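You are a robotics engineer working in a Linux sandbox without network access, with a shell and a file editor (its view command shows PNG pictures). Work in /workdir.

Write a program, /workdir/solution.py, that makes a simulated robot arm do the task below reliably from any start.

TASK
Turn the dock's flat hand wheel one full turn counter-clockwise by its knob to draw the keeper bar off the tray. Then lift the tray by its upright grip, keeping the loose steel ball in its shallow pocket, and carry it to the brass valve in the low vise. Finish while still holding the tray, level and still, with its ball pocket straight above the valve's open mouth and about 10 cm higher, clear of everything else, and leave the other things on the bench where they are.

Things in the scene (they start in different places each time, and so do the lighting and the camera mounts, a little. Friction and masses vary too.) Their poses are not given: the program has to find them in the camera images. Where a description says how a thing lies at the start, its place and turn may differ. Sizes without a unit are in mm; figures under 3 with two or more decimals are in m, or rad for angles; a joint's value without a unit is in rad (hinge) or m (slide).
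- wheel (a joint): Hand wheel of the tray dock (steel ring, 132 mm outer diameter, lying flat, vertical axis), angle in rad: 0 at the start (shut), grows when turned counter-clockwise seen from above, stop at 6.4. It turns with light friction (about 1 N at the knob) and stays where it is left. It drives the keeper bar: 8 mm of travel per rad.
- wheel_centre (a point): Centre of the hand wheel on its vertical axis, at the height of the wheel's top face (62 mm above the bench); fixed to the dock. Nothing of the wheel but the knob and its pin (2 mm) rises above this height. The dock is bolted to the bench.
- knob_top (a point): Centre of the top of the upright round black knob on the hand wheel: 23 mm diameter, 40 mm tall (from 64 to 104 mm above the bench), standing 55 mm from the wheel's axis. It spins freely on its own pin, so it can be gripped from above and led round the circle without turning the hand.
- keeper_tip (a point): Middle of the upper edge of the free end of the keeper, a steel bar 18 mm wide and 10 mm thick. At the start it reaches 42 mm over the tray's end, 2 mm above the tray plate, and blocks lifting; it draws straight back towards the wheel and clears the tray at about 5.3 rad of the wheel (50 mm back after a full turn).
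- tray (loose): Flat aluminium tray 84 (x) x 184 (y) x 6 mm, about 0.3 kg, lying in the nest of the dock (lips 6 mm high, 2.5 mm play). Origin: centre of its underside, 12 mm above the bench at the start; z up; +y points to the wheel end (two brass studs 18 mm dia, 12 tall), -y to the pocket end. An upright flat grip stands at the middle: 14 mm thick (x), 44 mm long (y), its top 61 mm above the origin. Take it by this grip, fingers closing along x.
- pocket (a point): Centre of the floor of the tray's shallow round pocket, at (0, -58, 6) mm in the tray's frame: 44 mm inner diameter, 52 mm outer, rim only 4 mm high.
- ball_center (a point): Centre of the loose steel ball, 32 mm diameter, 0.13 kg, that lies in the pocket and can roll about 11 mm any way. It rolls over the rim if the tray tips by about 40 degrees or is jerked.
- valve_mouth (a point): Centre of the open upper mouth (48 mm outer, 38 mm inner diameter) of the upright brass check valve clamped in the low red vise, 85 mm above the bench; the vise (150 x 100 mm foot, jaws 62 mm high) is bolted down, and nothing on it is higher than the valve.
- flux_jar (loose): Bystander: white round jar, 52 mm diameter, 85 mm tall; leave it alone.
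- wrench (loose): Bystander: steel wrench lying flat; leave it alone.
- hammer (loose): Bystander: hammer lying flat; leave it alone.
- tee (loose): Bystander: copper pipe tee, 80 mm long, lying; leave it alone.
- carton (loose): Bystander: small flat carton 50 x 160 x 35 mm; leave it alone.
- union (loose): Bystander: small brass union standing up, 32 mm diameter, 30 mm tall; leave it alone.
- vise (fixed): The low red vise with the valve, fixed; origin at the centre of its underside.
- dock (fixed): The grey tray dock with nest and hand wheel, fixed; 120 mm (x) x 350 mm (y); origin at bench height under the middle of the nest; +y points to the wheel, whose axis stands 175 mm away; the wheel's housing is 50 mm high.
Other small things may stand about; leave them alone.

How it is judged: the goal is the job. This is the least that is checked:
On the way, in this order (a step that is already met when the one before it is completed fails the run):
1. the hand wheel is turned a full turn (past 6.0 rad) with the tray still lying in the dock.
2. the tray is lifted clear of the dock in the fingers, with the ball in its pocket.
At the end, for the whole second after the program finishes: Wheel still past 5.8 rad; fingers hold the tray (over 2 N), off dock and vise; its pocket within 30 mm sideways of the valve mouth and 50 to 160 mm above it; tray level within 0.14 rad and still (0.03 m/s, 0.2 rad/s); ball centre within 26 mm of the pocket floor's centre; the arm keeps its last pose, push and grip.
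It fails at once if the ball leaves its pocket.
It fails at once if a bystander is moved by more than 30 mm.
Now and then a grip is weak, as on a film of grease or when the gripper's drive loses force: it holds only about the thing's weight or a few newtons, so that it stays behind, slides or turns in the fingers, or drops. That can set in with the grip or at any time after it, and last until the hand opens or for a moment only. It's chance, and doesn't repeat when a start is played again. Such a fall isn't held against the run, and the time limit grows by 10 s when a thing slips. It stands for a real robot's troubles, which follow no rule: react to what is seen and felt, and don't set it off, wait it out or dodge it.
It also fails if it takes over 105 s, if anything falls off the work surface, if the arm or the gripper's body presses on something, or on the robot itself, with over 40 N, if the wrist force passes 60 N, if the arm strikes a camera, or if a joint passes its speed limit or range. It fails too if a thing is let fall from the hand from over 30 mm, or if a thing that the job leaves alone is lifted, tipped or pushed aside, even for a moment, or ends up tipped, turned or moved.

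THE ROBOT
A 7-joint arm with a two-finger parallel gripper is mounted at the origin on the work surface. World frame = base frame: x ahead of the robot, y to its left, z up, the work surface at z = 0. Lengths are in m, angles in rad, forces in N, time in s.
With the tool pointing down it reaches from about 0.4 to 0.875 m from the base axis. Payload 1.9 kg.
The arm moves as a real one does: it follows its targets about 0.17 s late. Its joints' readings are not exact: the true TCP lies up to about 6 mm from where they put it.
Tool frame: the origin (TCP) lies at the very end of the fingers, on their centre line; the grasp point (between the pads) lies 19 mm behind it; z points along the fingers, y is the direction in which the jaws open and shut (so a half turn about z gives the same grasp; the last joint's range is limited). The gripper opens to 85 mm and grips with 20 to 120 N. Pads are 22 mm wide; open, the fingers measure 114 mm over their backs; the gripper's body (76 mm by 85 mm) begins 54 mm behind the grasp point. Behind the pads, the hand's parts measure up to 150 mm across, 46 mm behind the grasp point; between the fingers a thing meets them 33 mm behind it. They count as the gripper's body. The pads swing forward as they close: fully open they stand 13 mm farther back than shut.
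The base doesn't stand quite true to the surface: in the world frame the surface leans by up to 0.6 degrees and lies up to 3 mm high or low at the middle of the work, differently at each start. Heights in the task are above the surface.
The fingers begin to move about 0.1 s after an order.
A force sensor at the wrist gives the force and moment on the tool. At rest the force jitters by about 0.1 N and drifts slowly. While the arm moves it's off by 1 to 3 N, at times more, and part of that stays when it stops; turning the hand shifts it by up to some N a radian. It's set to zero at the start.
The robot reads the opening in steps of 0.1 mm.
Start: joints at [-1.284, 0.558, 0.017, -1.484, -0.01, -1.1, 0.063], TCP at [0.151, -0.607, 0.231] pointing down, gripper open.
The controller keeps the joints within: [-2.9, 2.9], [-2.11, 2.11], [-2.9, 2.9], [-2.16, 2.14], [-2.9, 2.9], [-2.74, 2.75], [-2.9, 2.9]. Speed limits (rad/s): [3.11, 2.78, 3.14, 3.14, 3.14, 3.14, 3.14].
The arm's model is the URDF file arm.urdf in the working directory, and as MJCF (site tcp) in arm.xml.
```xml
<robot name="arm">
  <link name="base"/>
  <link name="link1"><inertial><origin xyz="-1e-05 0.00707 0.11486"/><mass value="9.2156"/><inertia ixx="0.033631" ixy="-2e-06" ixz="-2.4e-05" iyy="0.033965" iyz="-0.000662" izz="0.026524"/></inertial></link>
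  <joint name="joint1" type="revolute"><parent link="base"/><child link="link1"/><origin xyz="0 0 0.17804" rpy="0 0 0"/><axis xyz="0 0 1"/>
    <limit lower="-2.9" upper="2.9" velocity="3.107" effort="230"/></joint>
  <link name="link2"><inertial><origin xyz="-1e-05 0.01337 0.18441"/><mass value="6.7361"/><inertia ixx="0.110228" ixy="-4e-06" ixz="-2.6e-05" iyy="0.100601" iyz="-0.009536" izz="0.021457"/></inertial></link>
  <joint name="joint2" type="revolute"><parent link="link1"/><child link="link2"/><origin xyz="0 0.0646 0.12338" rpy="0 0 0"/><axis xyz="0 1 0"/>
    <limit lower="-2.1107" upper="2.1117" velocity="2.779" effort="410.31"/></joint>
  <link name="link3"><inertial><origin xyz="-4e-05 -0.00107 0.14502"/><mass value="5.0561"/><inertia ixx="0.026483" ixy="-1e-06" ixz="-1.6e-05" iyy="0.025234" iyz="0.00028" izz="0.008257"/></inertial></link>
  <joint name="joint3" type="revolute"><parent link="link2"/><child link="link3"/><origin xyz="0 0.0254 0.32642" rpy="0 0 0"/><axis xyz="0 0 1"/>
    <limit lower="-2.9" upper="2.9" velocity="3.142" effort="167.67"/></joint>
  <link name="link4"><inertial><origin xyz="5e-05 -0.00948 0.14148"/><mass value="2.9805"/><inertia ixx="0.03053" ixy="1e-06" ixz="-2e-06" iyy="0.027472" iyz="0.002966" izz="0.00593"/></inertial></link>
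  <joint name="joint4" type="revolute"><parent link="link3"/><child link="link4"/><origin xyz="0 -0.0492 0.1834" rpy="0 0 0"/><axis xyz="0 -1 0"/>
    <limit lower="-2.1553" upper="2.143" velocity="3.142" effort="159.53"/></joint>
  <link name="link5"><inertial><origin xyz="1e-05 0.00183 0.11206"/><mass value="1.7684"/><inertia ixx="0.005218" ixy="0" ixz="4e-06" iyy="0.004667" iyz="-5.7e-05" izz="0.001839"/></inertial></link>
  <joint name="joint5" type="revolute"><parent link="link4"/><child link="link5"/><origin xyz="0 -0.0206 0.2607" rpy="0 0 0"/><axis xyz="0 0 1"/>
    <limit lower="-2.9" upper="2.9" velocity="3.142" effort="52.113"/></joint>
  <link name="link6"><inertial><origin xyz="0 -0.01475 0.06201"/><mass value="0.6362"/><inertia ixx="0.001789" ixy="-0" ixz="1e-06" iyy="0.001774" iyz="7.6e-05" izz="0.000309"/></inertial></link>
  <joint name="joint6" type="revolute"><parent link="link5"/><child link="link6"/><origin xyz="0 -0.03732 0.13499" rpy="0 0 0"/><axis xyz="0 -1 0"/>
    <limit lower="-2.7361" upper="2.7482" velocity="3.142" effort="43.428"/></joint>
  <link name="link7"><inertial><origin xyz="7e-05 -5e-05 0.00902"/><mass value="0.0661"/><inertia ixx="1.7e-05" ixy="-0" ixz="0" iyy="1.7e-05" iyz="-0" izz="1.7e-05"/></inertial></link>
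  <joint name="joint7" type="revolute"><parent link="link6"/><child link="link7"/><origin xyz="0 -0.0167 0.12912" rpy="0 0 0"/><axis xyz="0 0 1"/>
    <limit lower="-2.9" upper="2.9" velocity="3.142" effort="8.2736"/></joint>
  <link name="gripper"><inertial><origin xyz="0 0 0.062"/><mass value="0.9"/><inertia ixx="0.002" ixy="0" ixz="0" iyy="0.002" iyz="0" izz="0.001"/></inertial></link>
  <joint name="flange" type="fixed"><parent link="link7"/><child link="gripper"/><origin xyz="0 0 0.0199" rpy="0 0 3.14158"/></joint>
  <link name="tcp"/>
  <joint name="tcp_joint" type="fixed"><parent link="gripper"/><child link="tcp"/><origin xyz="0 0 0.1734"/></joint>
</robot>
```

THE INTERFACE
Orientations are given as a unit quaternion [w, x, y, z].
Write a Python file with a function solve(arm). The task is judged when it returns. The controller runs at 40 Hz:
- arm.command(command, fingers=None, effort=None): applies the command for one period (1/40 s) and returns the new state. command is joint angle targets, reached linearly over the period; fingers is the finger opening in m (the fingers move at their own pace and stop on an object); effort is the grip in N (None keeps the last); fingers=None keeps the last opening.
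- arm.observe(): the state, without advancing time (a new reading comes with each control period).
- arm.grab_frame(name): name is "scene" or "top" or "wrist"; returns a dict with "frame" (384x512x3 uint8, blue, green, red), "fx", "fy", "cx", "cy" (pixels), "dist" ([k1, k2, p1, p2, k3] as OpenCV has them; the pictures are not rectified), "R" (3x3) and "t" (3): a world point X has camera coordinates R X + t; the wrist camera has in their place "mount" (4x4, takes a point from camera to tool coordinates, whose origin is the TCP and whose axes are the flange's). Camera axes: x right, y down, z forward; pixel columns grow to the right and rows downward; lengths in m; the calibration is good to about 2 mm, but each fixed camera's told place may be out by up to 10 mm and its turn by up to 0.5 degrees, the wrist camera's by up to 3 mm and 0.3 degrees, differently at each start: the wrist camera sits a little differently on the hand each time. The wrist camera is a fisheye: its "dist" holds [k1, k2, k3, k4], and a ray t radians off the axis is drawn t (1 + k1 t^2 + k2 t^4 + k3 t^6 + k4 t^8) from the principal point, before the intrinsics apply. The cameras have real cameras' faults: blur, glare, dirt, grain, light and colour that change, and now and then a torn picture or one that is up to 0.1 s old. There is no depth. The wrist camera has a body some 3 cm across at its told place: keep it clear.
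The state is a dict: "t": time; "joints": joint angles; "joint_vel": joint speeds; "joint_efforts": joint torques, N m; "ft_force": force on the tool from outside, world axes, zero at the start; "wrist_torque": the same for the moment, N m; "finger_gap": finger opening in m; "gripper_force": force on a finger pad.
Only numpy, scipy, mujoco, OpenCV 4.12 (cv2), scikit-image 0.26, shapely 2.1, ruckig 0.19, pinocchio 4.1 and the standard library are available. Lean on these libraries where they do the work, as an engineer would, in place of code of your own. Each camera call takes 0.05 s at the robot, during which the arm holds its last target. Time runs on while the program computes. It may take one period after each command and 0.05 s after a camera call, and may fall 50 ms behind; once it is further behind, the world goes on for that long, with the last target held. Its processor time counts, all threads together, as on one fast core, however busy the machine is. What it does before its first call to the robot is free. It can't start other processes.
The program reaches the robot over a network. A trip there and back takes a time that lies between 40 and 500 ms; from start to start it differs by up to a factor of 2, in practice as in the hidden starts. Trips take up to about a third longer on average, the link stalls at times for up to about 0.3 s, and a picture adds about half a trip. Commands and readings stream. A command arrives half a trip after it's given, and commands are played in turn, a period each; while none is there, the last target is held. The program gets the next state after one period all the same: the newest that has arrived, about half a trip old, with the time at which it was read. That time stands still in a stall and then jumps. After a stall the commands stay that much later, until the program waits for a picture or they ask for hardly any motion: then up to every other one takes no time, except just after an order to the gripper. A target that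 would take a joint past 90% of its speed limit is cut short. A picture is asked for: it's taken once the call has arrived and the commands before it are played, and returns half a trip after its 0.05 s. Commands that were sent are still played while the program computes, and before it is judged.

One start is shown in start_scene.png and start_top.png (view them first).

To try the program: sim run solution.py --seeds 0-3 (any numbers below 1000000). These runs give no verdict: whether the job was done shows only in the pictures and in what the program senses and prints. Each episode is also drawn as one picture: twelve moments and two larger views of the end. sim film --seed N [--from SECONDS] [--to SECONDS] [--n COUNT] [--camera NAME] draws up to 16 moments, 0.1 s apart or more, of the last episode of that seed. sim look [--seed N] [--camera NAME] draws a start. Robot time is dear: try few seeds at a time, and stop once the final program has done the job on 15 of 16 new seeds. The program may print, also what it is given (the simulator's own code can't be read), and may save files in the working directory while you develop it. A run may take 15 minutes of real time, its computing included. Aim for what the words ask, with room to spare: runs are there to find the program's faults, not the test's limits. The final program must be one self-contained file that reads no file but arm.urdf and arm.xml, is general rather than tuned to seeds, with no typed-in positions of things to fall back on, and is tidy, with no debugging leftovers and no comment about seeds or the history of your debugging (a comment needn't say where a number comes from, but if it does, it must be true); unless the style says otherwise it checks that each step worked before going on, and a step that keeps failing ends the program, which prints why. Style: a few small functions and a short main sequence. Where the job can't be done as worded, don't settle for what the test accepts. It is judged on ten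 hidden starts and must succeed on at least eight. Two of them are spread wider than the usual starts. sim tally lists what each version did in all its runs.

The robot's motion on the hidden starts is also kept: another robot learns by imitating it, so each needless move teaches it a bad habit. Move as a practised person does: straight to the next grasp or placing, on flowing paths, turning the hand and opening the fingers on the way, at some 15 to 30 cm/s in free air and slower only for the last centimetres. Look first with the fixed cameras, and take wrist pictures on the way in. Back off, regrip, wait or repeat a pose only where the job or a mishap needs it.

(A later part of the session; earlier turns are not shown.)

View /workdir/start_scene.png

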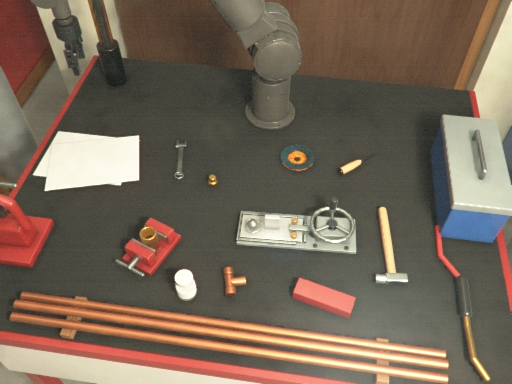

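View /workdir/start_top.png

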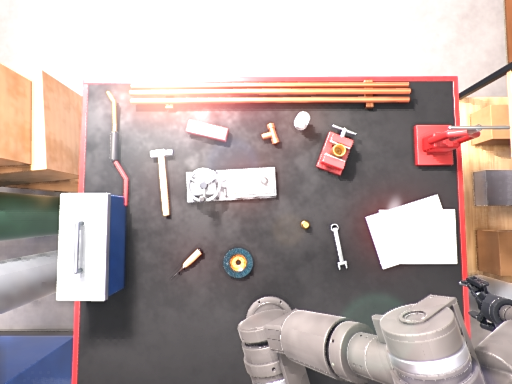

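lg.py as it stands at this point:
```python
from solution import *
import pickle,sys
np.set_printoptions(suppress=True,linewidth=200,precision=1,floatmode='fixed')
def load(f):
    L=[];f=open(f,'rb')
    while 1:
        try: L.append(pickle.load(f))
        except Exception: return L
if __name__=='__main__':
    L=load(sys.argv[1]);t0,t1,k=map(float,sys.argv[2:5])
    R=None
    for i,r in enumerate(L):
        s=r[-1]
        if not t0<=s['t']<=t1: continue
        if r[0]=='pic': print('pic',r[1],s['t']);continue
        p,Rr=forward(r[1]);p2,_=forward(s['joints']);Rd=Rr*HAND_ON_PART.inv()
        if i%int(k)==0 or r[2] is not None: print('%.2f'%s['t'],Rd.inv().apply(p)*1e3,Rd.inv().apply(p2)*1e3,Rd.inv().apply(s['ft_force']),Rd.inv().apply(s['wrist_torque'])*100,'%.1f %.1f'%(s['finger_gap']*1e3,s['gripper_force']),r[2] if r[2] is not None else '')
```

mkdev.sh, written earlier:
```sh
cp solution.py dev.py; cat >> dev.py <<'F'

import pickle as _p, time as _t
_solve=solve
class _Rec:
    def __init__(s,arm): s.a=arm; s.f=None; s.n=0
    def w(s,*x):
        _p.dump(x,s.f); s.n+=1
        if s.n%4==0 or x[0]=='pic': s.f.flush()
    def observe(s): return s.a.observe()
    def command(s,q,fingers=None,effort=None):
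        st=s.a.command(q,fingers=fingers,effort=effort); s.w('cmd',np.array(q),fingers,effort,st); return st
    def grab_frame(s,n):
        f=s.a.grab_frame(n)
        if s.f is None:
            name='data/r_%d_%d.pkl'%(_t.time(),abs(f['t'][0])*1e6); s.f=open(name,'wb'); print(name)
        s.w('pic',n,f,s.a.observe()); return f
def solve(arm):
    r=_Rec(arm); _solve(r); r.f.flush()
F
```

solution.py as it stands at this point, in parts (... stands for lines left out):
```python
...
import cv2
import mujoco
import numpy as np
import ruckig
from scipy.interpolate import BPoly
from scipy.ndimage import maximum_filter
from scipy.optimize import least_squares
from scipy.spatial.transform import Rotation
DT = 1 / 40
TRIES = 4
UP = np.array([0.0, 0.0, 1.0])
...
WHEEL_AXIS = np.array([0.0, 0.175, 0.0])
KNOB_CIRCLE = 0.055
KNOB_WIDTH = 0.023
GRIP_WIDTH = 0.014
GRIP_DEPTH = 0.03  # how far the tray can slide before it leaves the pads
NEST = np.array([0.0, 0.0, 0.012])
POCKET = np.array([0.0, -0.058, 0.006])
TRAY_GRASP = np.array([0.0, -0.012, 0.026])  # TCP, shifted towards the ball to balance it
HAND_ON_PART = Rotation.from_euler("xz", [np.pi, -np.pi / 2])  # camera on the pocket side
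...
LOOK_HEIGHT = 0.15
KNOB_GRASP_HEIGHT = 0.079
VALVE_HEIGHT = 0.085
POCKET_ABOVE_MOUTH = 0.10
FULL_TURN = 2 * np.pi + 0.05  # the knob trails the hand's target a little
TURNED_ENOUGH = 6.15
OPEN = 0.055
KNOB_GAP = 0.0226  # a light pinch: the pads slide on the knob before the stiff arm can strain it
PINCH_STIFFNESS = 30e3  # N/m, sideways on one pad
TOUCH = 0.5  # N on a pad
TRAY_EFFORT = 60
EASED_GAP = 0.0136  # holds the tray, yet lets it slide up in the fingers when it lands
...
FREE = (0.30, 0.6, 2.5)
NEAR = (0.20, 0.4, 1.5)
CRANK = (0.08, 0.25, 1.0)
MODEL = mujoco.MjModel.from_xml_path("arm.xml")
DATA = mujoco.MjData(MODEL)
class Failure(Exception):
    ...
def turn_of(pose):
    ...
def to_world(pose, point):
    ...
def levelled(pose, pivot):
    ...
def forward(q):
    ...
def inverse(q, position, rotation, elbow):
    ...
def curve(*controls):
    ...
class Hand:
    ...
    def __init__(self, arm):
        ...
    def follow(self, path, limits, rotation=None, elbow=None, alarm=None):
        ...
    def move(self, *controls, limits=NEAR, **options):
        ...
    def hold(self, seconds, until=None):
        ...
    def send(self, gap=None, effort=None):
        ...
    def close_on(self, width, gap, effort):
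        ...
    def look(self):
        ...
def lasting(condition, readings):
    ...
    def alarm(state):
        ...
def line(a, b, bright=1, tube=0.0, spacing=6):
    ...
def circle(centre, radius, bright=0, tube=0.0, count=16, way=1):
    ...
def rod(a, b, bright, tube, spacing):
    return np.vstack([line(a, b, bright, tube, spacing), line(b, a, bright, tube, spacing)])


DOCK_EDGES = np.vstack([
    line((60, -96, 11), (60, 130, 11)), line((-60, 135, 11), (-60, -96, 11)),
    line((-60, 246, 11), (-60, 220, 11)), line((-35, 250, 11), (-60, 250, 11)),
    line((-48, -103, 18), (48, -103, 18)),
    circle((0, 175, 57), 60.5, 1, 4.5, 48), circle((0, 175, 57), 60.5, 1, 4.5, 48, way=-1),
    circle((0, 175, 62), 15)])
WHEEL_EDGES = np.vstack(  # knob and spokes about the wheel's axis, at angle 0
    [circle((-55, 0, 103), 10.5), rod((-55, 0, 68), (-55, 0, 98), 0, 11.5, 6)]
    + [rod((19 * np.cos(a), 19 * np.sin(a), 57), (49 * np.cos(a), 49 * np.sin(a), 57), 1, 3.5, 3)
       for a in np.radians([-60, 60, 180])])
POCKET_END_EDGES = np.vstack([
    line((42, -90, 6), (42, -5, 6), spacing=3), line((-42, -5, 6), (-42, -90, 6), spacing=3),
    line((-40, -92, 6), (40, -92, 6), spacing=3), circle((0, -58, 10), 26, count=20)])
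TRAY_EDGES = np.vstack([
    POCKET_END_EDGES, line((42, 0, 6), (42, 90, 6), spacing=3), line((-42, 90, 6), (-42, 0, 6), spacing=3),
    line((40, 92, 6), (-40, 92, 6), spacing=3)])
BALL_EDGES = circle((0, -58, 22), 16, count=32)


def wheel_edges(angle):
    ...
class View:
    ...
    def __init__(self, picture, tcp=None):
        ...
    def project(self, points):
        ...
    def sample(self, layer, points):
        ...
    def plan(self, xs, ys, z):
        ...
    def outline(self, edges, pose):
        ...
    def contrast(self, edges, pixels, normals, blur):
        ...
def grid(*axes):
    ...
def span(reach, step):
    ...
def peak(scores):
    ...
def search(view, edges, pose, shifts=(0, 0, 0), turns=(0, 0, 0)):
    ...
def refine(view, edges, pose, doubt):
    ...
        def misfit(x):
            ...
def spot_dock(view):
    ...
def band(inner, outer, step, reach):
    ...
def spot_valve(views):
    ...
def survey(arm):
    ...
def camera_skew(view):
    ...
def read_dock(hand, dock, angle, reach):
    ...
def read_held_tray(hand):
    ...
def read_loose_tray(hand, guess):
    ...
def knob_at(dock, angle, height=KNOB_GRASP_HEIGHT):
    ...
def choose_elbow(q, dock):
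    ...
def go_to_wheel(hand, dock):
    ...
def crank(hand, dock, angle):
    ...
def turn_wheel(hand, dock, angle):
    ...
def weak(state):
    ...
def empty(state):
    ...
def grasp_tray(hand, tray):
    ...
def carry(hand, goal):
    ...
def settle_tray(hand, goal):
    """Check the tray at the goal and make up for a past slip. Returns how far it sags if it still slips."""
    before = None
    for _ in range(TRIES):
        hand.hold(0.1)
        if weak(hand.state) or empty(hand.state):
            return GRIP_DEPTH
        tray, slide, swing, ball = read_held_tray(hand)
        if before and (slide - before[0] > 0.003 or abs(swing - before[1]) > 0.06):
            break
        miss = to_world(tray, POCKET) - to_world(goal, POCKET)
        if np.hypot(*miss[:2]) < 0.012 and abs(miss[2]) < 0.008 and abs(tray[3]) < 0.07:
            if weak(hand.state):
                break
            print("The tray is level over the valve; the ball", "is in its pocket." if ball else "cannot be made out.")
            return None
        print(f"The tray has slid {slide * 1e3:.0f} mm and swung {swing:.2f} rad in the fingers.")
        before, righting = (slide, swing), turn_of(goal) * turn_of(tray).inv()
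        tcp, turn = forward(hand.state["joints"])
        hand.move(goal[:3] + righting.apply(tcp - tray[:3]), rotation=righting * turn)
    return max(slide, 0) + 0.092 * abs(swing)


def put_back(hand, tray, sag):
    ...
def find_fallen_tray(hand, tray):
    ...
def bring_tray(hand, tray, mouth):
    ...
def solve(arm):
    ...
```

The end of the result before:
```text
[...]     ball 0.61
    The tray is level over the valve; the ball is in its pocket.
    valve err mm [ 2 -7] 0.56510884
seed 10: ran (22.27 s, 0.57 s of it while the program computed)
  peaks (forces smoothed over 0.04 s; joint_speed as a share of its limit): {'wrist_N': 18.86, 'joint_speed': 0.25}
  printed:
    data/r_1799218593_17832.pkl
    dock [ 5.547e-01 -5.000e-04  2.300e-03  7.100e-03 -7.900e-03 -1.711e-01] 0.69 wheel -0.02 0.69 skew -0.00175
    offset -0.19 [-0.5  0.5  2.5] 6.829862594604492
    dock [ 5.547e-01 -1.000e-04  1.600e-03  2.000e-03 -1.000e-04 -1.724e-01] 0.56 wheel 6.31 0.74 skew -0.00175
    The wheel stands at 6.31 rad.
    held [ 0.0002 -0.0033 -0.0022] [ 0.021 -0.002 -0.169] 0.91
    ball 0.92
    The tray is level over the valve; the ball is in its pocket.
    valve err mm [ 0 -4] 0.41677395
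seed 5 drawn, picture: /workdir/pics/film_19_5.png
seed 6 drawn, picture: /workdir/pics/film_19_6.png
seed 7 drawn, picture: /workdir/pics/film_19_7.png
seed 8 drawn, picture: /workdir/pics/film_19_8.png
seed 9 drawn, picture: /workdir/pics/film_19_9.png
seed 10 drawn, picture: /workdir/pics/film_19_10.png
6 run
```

```bash
cd /workdir; cat > t7.py <<'E'
from lg import *
import work as S,glob
np.set_printoptions(precision=3)
class H:
    def __init__(s,w,sk): s.w=w;s.sk=sk
    def look(s):
        s.v=View(s.w[2],forward(s.w[3]['joints']));s.v.eye-=s.v.tcp[1].apply((0,s.sk,0)); return s.v
ims=[]
for f in sorted(glob.glob('data/r_*')):
    L=load(f);P=[r for r in L if r[0]=='pic' and r[1]=='wrist'];sk=camera_skew(View(P[0][2],forward(P[0][3]['joints'])))
    print(f);h=H(P[2],sk);tray,*_=S.read_held_tray(h);v=h.v
    im=cv2.resize(v.image,None,fx=3,fy=3,interpolation=cv2.INTER_CUBIC)
    for u in v.outline(POCKET_END_EDGES,tray)[1]: cv2.circle(im,tuple(((u+.5)*3-.5).round().astype(int)),1,(255,0,0),-1)
    ims.append(im[330:830,570:960])
cv2.imwrite('m.png',np.vstack([np.hstack(ims[:5]),np.hstack(ims[5:10])]))
E
python t7.py; python lg.py data/r_1799218502_40151.pkl 14 20 4
```

View /workdir/m.png

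```text
data/r_1799218180_24981.pkl
held [ 0.000 -0.005  0.001] [0.032 0.000 0.200] 0.83
ball 0.44
data/r_1799218180_36623.pkl
held [ 0.000 -0.004  0.003] [ 0.007 -0.000 -0.328] 0.5
ball 0.0
data/r_1799218180_43695.pkl
held [ 0.001 -0.004 -0.002] [-0.007 -0.000  0.132] 0.78
ball 0.84
data/r_1799218180_60993.pkl
held [ 0.000 -0.005 -0.001] [ 0.028 -0.000  0.096] 0.9
ball 0.83
data/r_1799218502_40151.pkl
held [ 0.001 -0.005 -0.004] [ 0.059  0.001 -0.189] 0.82
ball 0.66
data/r_1799218503_20550.pkl
held [ 0.000 -0.003 -0.003] [ 0.000 -0.000 -0.479] 0.79
ball 0.75
data/r_1799218504_43196.pkl
held [-0.000 -0.002 -0.004] [ 0.016 -0.000 -0.336] 0.9
ball 0.9
data/r_1799218504_9580.pkl
held [-0.000 -0.003 -0.004] [-0.003 -0.000 -0.342] 0.8
ball 0.78
data/r_1799218591_55064.pkl
held [-0.000 -0.003 -0.001] [-0.002 -0.000 -0.053] 0.86
ball 0.61
data/r_1799218593_17832.pkl
held [ 0.000 -0.003 -0.002] [ 0.021 -0.002 -0.169] 0.91
ball 0.92
14.01 [469.8  35.0  89.7] [448.7  94.4 115.8] [ 0.0 -0.7 -0.4] [-0.4 -1.9  0.2] 54.9 0.0 
14.12 [473.5  22.9  77.0] [455.1  72.5 111.8] [-0.2 -0.2  0.2] [-0.4 -0.4 -0.4] 54.9 0.0 
14.22 [475.7  15.9  64.1] [460.4  55.8 105.6] [-0.7 -0.6  0.6] [-1.5 -1.3  0.1] 54.9 0.0 
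14.32 [476.6  13.0  53.7] [466.1  37.6  95.4] [-0.0 -1.3  0.0] [-5.0 -2.2 -0.1] 54.9 0.0 
14.43 [476.9  12.2  46.9] [469.9  25.0  83.6] [ 0.2 -0.9 -0.3] [-3.4 -0.3 -0.2] 54.9 0.0 
14.52 [476.9  12.0  43.7] [472.9  17.8  71.6] [ 0.2 -0.8 -0.4] [-3.1 -1.8  0.0] 54.9 0.0 
14.62 [476.9  12.0  42.9] [474.6  13.8  59.3] [ 0.1 -0.6 -0.9] [-2.4 -1.5 -0.4] 54.9 0.0 
14.72 [476.9  12.0  42.8] [475.4  12.4  49.8] [ 0.2 -0.8 -0.3] [-1.4 -1.0  0.0] 54.9 0.0 
14.82 [476.9  12.0  42.8] [476.1  12.2  45.7] [ 0.3 -0.5 -0.1] [-1.0 -1.3 -0.3] 54.9 0.0 0.0
14.93 [476.9  12.0  42.8] [476.8  12.3  44.0] [ 0.2 -0.6  0.1] [-0.8 -1.1 -0.4] 54.9 0.0 
15.02 [476.9  12.0  42.8] [477.2  12.3  43.8] [ 0.4 -0.7 -0.0] [-1.1 -0.5 -1.0] 54.9 0.0 
15.12 [476.9  12.0  42.8] [477.3  12.3  43.6] [ 0.4 -0.6 -0.1] [-0.4 -1.0 -0.4] 44.2 0.0 
15.22 [476.9  12.0  42.8] [477.3  12.2  43.4] [ 0.5 -0.7 -0.1] [-0.7 -1.2 -0.4] 30.5 0.0 
15.30 [476.9  12.0  42.8] [477.2  12.1  43.2] [ 0.4 -0.7 -0.1] [-1.1 -0.8 -0.1] 18.0 0.0 
15.42 [476.9  12.0  42.8] [477.4  12.1  43.3] [-3.7  0.5 19.4] [17.8  4.0  7.6] 13.2 60.7 
15.53 [476.9  12.0  43.1] [477.4  12.1  43.1] [-0.1 -0.2  6.2] [  7.7 -50.4   8.1] 13.2 59.9 
15.62 [476.9  12.0  44.8] [477.5  12.1  43.2] [ 0.2 -0.4  4.2] [  4.6 -34.3   5.9] 13.2 59.6 
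15.71 [476.9  12.0  49.6] [477.5  12.1  43.2] [ 0.0 -0.2  4.6] [  5.0 -33.6   6.4] 13.2 59.6 
15.82 [476.9  12.0  58.2] [477.5  12.1  43.2] [ 1.1 -0.6  2.5] [  1.2 -51.4   6.4] 13.3 47.0 
15.93 [476.9  12.0  70.9] [477.2  12.1  43.3] [ 1.7 -0.5 -0.9] [ -0.3 -52.0  -0.7] 13.3 46.4 
16.02 [477.1  11.9  87.3] [474.4  12.3  45.9] [-0.2 -0.6 -4.2] [-0.8 -8.8 -0.6] 13.3 42.7 
16.12 [477.6  11.6 106.2] [474.7  12.9  55.2] [ 0.2  0.1 -5.4] [ 3.1 -2.0 -0.7] 13.1 66.1 
16.23 [478.8  10.9 126.1] [476.0  12.5  68.9] [ 0.0 -0.9 -5.6] [-0.0 -2.2 -0.6] 13.1 66.1 
16.31 [481.3   9.4 145.9] [476.7  12.5  81.9] [ 0.3 -0.6 -5.1] [ 1.1 -3.1 -0.1] 13.1 66.1 
16.42 [486.4   6.4 164.9] [477.2  12.5 100.6] [ 0.2 -0.6 -5.1] [ 1.2  0.1 -0.2] 13.1 66.1 
16.50 [495.8   0.9 181.5] [478.1  12.3 116.4] [ 0.4 -0.3 -4.6] [ 0.7  1.4 -0.5] 13.1 66.1 
16.62 [509.7  -7.3 193.2] [481.0  10.7 141.0] [ 0.2 -0.0 -4.9] [ 3.2  2.5 -0.0] 13.1 66.1 
16.73 [525.8 -16.8 200.2] [486.0   8.0 160.3] [ 0.2  0.2 -4.3] [ 3.8  4.7 -0.4] 13.1 66.1 
16.82 [542.7 -26.8 204.2] [493.9   3.7 176.1] [ 0.2  0.1 -3.8] [ 4.4  5.1 -0.3] 13.1 66.2 
16.92 [559.8 -36.9 206.6] [506.3  -3.3 190.2] [-0.9 -0.3 -4.0] [ 2.4  4.6 -1.1] 13.1 66.1 
17.02 [576.9 -47.0 208.0] [521.6 -12.0 201.4] [ 0.3 -0.3 -3.8] [4.1 1.0 0.5] 13.1 66.2 
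17.12 [594.1 -57.2 208.9] [539.2 -22.7 207.7] [ 0.2 -0.0 -4.3] [ 1.0 -0.3 -0.8] 13.1 66.1 
17.22 [611.4 -67.4 209.4] [554.4 -32.1 210.4] [ 0.8 -0.7 -4.1] [ 0.6 -1.3  0.8] 13.1 66.1 
17.32 [628.6 -77.5 209.6] [571.3 -42.7 212.3] [ 0.7 -0.8 -4.3] [-0.4 -1.4 -1.6] 13.1 66.1 
17.42 [645.3 -87.4 209.8] [588.4 -53.3 213.6] [ 0.2 -0.9 -4.5] [ 0.5 -0.2 -1.2] 13.1 66.1 
17.52 [660.2 -96.2 209.8] [607.0 -64.8 214.6] [-0.1 -0.7 -5.4] [ 1.5 -1.1 -0.9] 13.1 66.1 
17.62 [ 672.3 -103.3  209.8] [624.2 -75.4 215.2] [ 0.8 -0.9 -4.8] [ 1.3 -3.1 -1.5] 13.1 66.1 
17.73 [ 680.9 -108.4  209.8] [640.7 -85.8 215.4] [ 0.5 -0.6 -4.8] [-0.0 -3.5 -1.2] 13.1 66.1 
17.82 [ 686.0 -111.5  209.8] [655.7 -95.2 215.4] [ 1.1 -0.8 -5.5] [ 0.7 -5.2 -0.1] 13.1 66.1 
17.91 [ 688.2 -112.8  209.8] [ 666.3 -102.0  215.2] [ 0.6 -0.1 -4.6] [-0.5 -5.8 -0.4] 13.1 66.1 
18.02 [ 688.7 -113.0  209.8] [ 677.5 -108.6  214.9] [ 1.1 -0.7 -4.3] [ 1.6 -6.3 -0.6] 13.1 66.1 
18.12 [ 688.7 -113.0  209.8] [ 683.6 -111.6  214.2] [ 0.4 -0.7 -4.6] [ 0.5 -4.6  0.2] 13.1 66.1 
18.23 [ 688.7 -113.0  209.8] [ 686.8 -112.9  212.6] [ 0.6 -0.6 -4.5] [ 3.6 -2.4 -0.4] 13.1 66.1 
18.32 [ 688.7 -113.0  209.8] [ 688.0 -113.2  211.4] [ 0.2 -0.5 -4.8] [ 1.9 -1.2 -0.4] 13.1 66.1 
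18.42 [ 688.7 -113.0  209.8] [ 688.4 -113.1  211.0] [ 0.2 -0.6 -4.6] [ 0.9 -2.4 -1.4] 13.1 66.1 
18.52 [ 688.7 -113.0  209.8] [ 688.6 -113.0  210.8] [ 0.2 -0.6 -4.6] [1.2 0.1 0.7] 13.1 66.1 
pic wrist 18.8083
18.88 [ 688.7 -112.9  209.8] [ 688.7 -113.1  209.9] [ 0.2 -0.5 -4.6] [ 1.1 -0.3  0.6] 13.1 66.1 
18.98 [ 688.7 -111.7  209.8] [ 688.7 -113.1  209.9] [ 0.2 -0.6 -4.7] [ 1.0 -0.1  1.7] 13.1 66.1 
19.07 [ 688.7 -107.9  209.8] [ 688.7 -113.1  209.9] [ 0.1 -0.6 -4.7] [ 0.7  0.5 -0.9] 13.1 66.1 
19.18 [ 688.7 -100.2  209.8] [ 688.7 -113.1  209.9] [ 0.3 -0.7 -4.7] [ 0.1 -0.3 -1.8] 13.1 66.1 
19.27 [688.7 -88.6 209.8] [ 688.7 -113.1  209.9] [ 0.2 -0.6 -4.7] [ 0.8 -0.7 -1.2] 13.1 66.1 
19.38 [688.7 -74.0 209.8] [ 689.0 -111.5  209.9] [ 0.1 -1.8 -5.0] [-9.1  1.8 -1.3] 13.1 66.1 
19.48 [688.7 -58.0 209.8] [ 690.2 -103.6  209.9] [-0.2 -1.5 -5.1] [-6.0  0.5 -0.3] 13.1 66.1 
19.57 [688.7 -41.9 209.8] [690.6 -92.0 208.8] [ 0.7 -0.8 -4.7] [-3.4 -2.0  1.0] 13.1 66.1 
19.68 [688.7 -27.4 209.8] [689.6 -75.2 208.4] [ 0.3 -0.8 -5.1] [-3.0 -0.1  2.0] 13.1 66.1 
19.78 [688.7 -15.8 209.8] [689.4 -58.6 209.4] [ 0.2 -1.0 -4.9] [ 2.9 -1.5 -2.2] 13.1 66.2 
19.88 [688.7  -8.2 209.8] [689.3 -42.5 210.1] [ 0.5  0.3 -4.6] [ 5.1 -1.2 -1.8] 13.1 66.2 
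19.96 [688.7  -4.4 209.8] [689.2 -31.7 210.1] [-0.2 -0.2 -4.6] [ 6.7 -1.5 -0.4] 13.1 66.2
```

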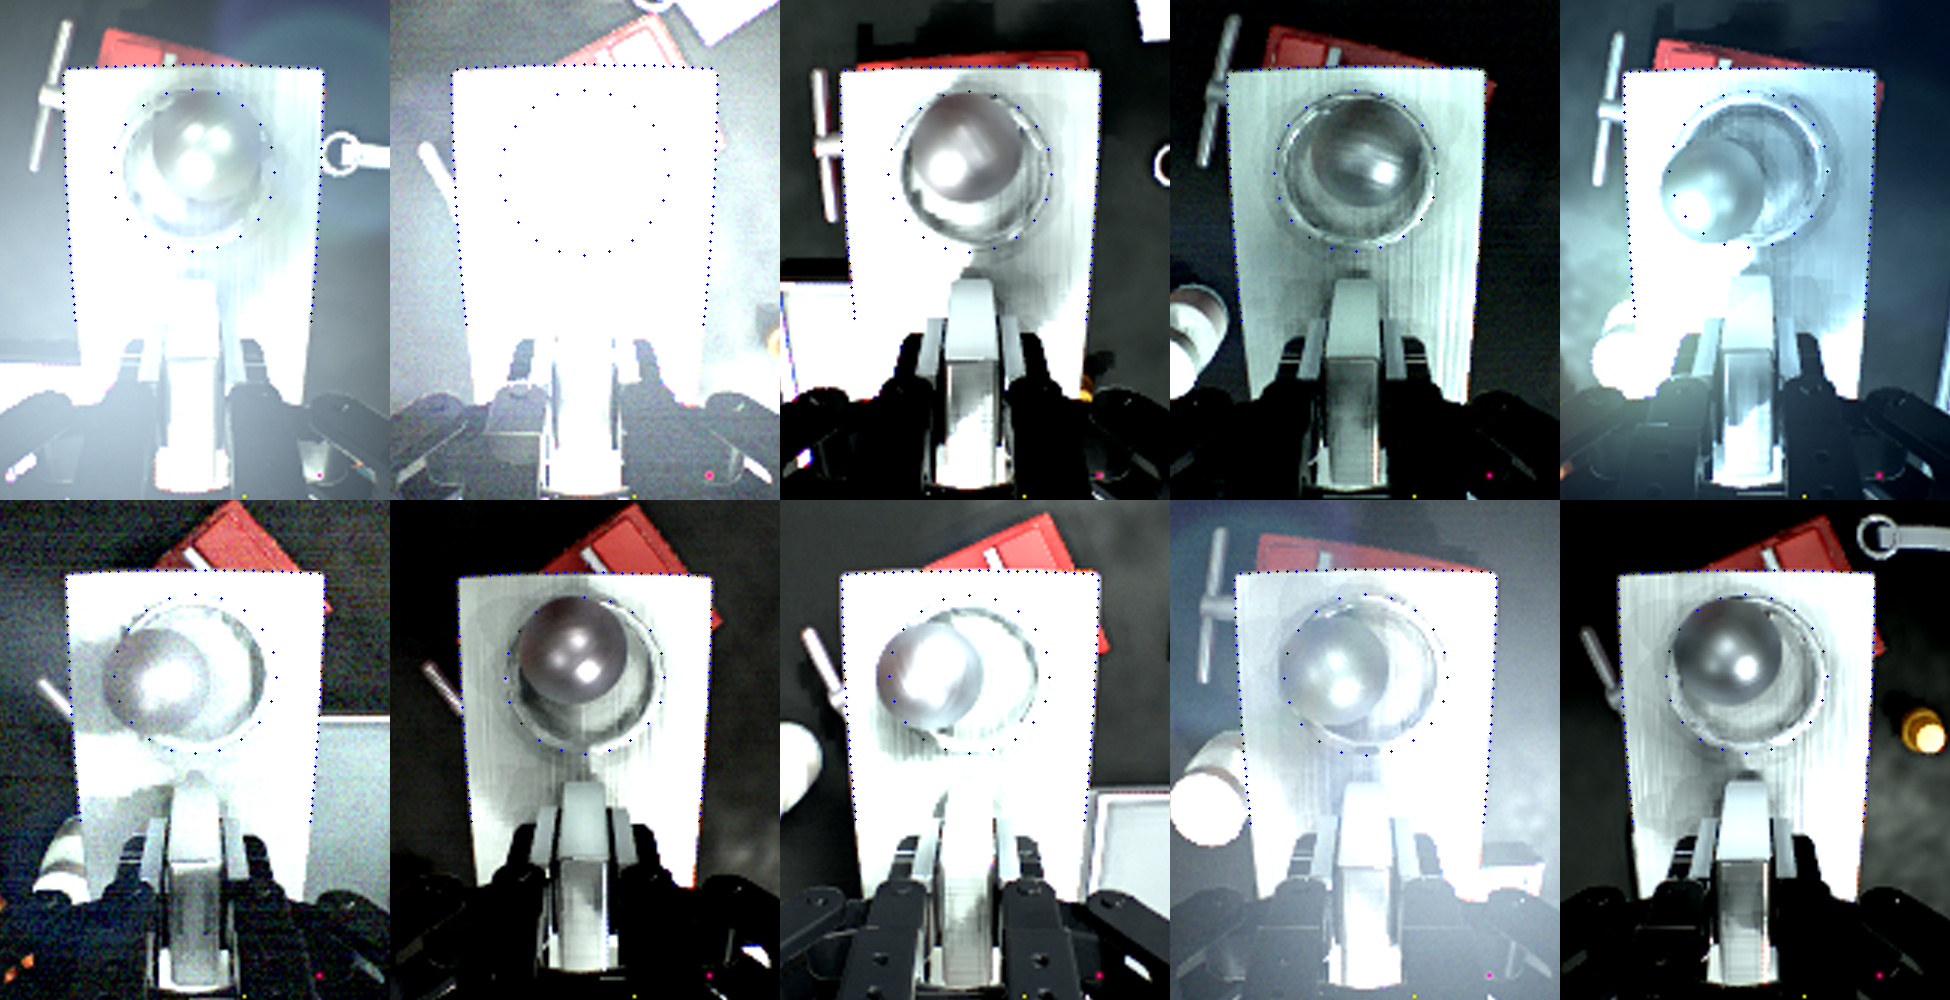

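```bash
cd /workdir; cat > t8.py <<'E'
from lg import *
import work as S,glob,io,contextlib
np.set_printoptions(precision=3)
class H:
    def __init__(s,w,sk): s.w=w;s.sk=sk
    def look(s):
        s.v=View(s.w[2],forward(s.w[3]['joints']));s.v.eye-=s.v.tcp[1].apply((0,s.sk,0)); return s.v
Hs=[]
for f in sorted(glob.glob('data/r_*')):
    L=load(f);P=[r for r in L if r[0]=='pic' and r[1]=='wrist'];Hs.append(H(P[2],camera_skew(View(P[0][2],forward(P[0][3]['joints'])))))
def base(y): return [line((42, -90, 6), (42, y, 6), spacing=3), line((-42, y, 6), (-42, -90, 6), spacing=3),line((-40, -92, 6), (40, -92, 6), spacing=3)]
top=[line((-6,-22,61),(6,-22,61),0,spacing=1.5),line((-6,22,61),(6,22,61),0,spacing=1.5)]
for n,E in dict(a=base(-5)+[circle((0,-58,10),26,count=20)],b=base(-5),c=base(20),d=base(20)+[circle((0,-58,10),22,count=20)],e=base(20)+top,f=base(20)+top[:1]).items():
    S.POCKET_END_EDGES=np.vstack(E)
    with contextlib.redirect_stdout(io.StringIO()): r=[S.read_held_tray(h) for h in Hs]
    print(n,np.array([x[2] for x in r]),np.array([x[1]*1e3 for x in r]).round(1))
E
python t8.py
```

```text
a [ 0.032  0.008 -0.007  0.028  0.059  0.000  0.015 -0.003 -0.003  0.021] [-0.900 -3.100  1.700  0.500  4.000  2.600  4.000  3.900  0.500  2.200]
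b [ 0.025  0.008 -0.017  0.030  0.037 -0.002  0.026 -0.001 -0.020  0.008] [ 0.400 -3.100  3.600  0.700  3.600  1.700  2.700  2.600  1.900  2.000]
c [ 0.026  0.010 -0.007  0.022  0.039 -0.012  0.019  0.008 -0.001  0.019] [ 0.200 -3.500  3.200  0.900  3.600  3.100  3.700  1.700  1.200  1.700]
d [ 0.026  0.010  0.003  0.021  0.035 -0.009  0.032  0.004  0.009  0.028] [ 0.200 -3.500  2.100 -2.000  4.000  1.400  0.500  1.600 -1.700  0.100]
e [ 0.028  0.008 -0.002  0.022  0.047 -0.040 -0.041  0.010 -0.026  0.004] [-3.400 -3.600  0.100 -1.700 -1.000 -0.900 10.900 -0.300  2.000  1.400]
f [ 0.016  0.008 -0.014  0.013  0.023 -0.053 -0.003  0.003 -0.010  0.008] [-0.800 -3.800  1.800 -0.200  3.000  0.800  3.600  2.800 -0.200  0.700]
```

```bash
cd /workdir; python - <<'E'
s=open('work.py').read()
def rep(a,b):
    global s
    assert s.count(a)==1,a
    s=s.replace(a,b)
rep("line((42, -90, 6), (42, -5, 6), spacing=3), line((-42, -5, 6), (-42, -90, 6), spacing=3)","line((42, -90, 6), (42, 20, 6), spacing=3), line((-42, 20, 6), (-42, -90, 6), spacing=3)")
rep("circle((0, -58, 10), 26, count=20)","circle((0, -58, 10), 22, count=20)")
rep("line((42, 0, 6), (42, 90, 6), spacing=3), line((-42, 90, 6), (-42, 0, 6)","line((42, 23, 6), (42, 90, 6), spacing=3), line((-42, 90, 6), (-42, 23, 6)")
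rep("before[0] > 0.003","before[0] > 0.004")
open('work.py','w').write(s)
E
cat >> mkdev.sh <<'E'
for m in A B C; do cp dev.py inj$m.py; echo "MODE='$m'" >> inj$m.py; cat >> inj$m.py <<'F'
class _Inj:
    def __init__(s,a): s.a=a; s.nk=s.nt=0; s.k=0; s.on=None; s.z0=None; s.done=0
    def grab_frame(s,n): return s.a.grab_frame(n)
    def observe(s): return s.a.observe()
    def command(s,q,fingers=None,effort=None):
        s.k+=1; z=forward(q)[0][2]; fake=None
        if fingers==KNOB_GAP: s.nk+=1; s.on='k'; s.k=0
        if fingers==0.0: s.nt+=1; s.on='t'; s.k=0; s.z0=z
        if fingers==OPEN: s.on=None
        if MODE=='A':   # knob slips mid-turn; tray stays behind
            if s.on=='k' and s.nk==1 and s.k==125: fingers=.03
            if s.on=='t' and s.nt==1:
                if z>s.z0+.0003 and s.done==0: fingers=.0155; s.done=1; s.k=0
                if s.done==1 and s.k==34: fingers=0.; s.done=2
                if s.done==1 or s.k<45: fake=60.
        if MODE=='B':   # knob stays behind at once; drive reads weak in mid-carry
            if s.on=='k' and s.nk==1 and s.k==36: fingers=.03
            if s.on=='t' and s.nt==1 and s.k>80: fake=3.
        if MODE=='C':   # brief loosening in the carry
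            if s.on=='t' and s.nt==1:
                if s.k==62: fingers=.0141
                if s.k==66: fingers=0.
                if 60<s.k<95: fake=60.
        st=dict(s.a.command(q,fingers=fingers,effort=effort))
        if fake is not None: st['gripper_force']=fake
        return st
def solve(arm):
    r=_Rec(arm); _solve(_Inj(r)); r.f.flush()
F
done
E
sh mkdev.sh; sim run injA.py --seeds 11; sim run injB.py --seeds 12; sim run injC.py --seeds 13
```

```text
seed 11: ran (5.67 s, 1.19 s of it while the program computed)
  peaks (forces smoothed over 0.04 s; joint_speed as a share of its limit): {'wrist_N': 0.03, 'joint_speed': 0.0}
  printed:
    data/r_1799218772_56566.pkl
    Stopped: the fixed cameras do not agree on the dock and the valve.
1 run
seed 12: ran (34.57 s, 0.63 s of it while the program computed)
  peaks (forces smoothed over 0.04 s; joint_speed as a share of its limit): {'wrist_N': 21.62, 'joint_speed': 0.23}
  printed:
    data/r_1799218803_36041.pkl
    dock [ 0.5662  0.1089  0.0064  0.0031 -0.0165 -0.0121] 0.74 wheel 0.02 0.87 skew -0.00025
    offset 0.91 [-7.7 -0.3 11.9] 7.130409926176071
    Lost the knob near 0.0 rad.
    dock [ 0.5656  0.1088  0.0064  0.0024 -0.016  -0.0125] 0.75 wheel 0.06 0.89 skew -0.00025
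    offset 0.94 [-9.8 -1.  13.9] 7.371672056615353
    dock [ 0.5652  0.107   0.0069  0.0022 -0.018  -0.0124] 0.64 wheel 6.31 0.83 skew -0.00025
    The wheel stands at 6.31 rad.
    The grip is weak: setting the tray down.
    held [ 0.0007 -0.002  -0.0026] [ 0.004  0.002 -0.012] 0.92
    ball 0.88
    The tray is level over the valve; the ball is in its pocket.
seed 12 drawn, picture: /workdir/pics/film_21_12.png
1 run
seed 13: ran (30.17 s, 0.78 s of it while the program computed)
  peaks (forces smoothed over 0.04 s; joint_speed as a share of its limit): {'wrist_N': 19.1, 'joint_speed': 0.21}
  printed:
    data/r_1799218926_53572.pkl
    dock [ 5.977e-01  1.386e-01  3.200e-03 -5.000e-04 -2.800e-03  1.340e-01] 0.7 wheel 0.0 0.52 skew 0.00125
    offset -0.02 [-2.6  1.   1.5] 6.759897172451019
    dock [ 0.5978  0.1365  0.0055  0.0063 -0.0115  0.1314] 0.58 wheel 6.29 0.62 skew 0.00125
    The wheel stands at 6.29 rad.
    The tray is not in the fingers.
    loose [ 0.6175  0.1292  0.0116  0.0081 -0.0052  0.1326] 0.46
    held [ 0.0001 -0.0064  0.0015] [-0.022  0.     0.134] 0.93
    ball 0.73
    The tray is level over the valve; the ball is in its pocket.
seed 13 drawn, picture: /workdir/pics/film_22_13.png
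1 run
```

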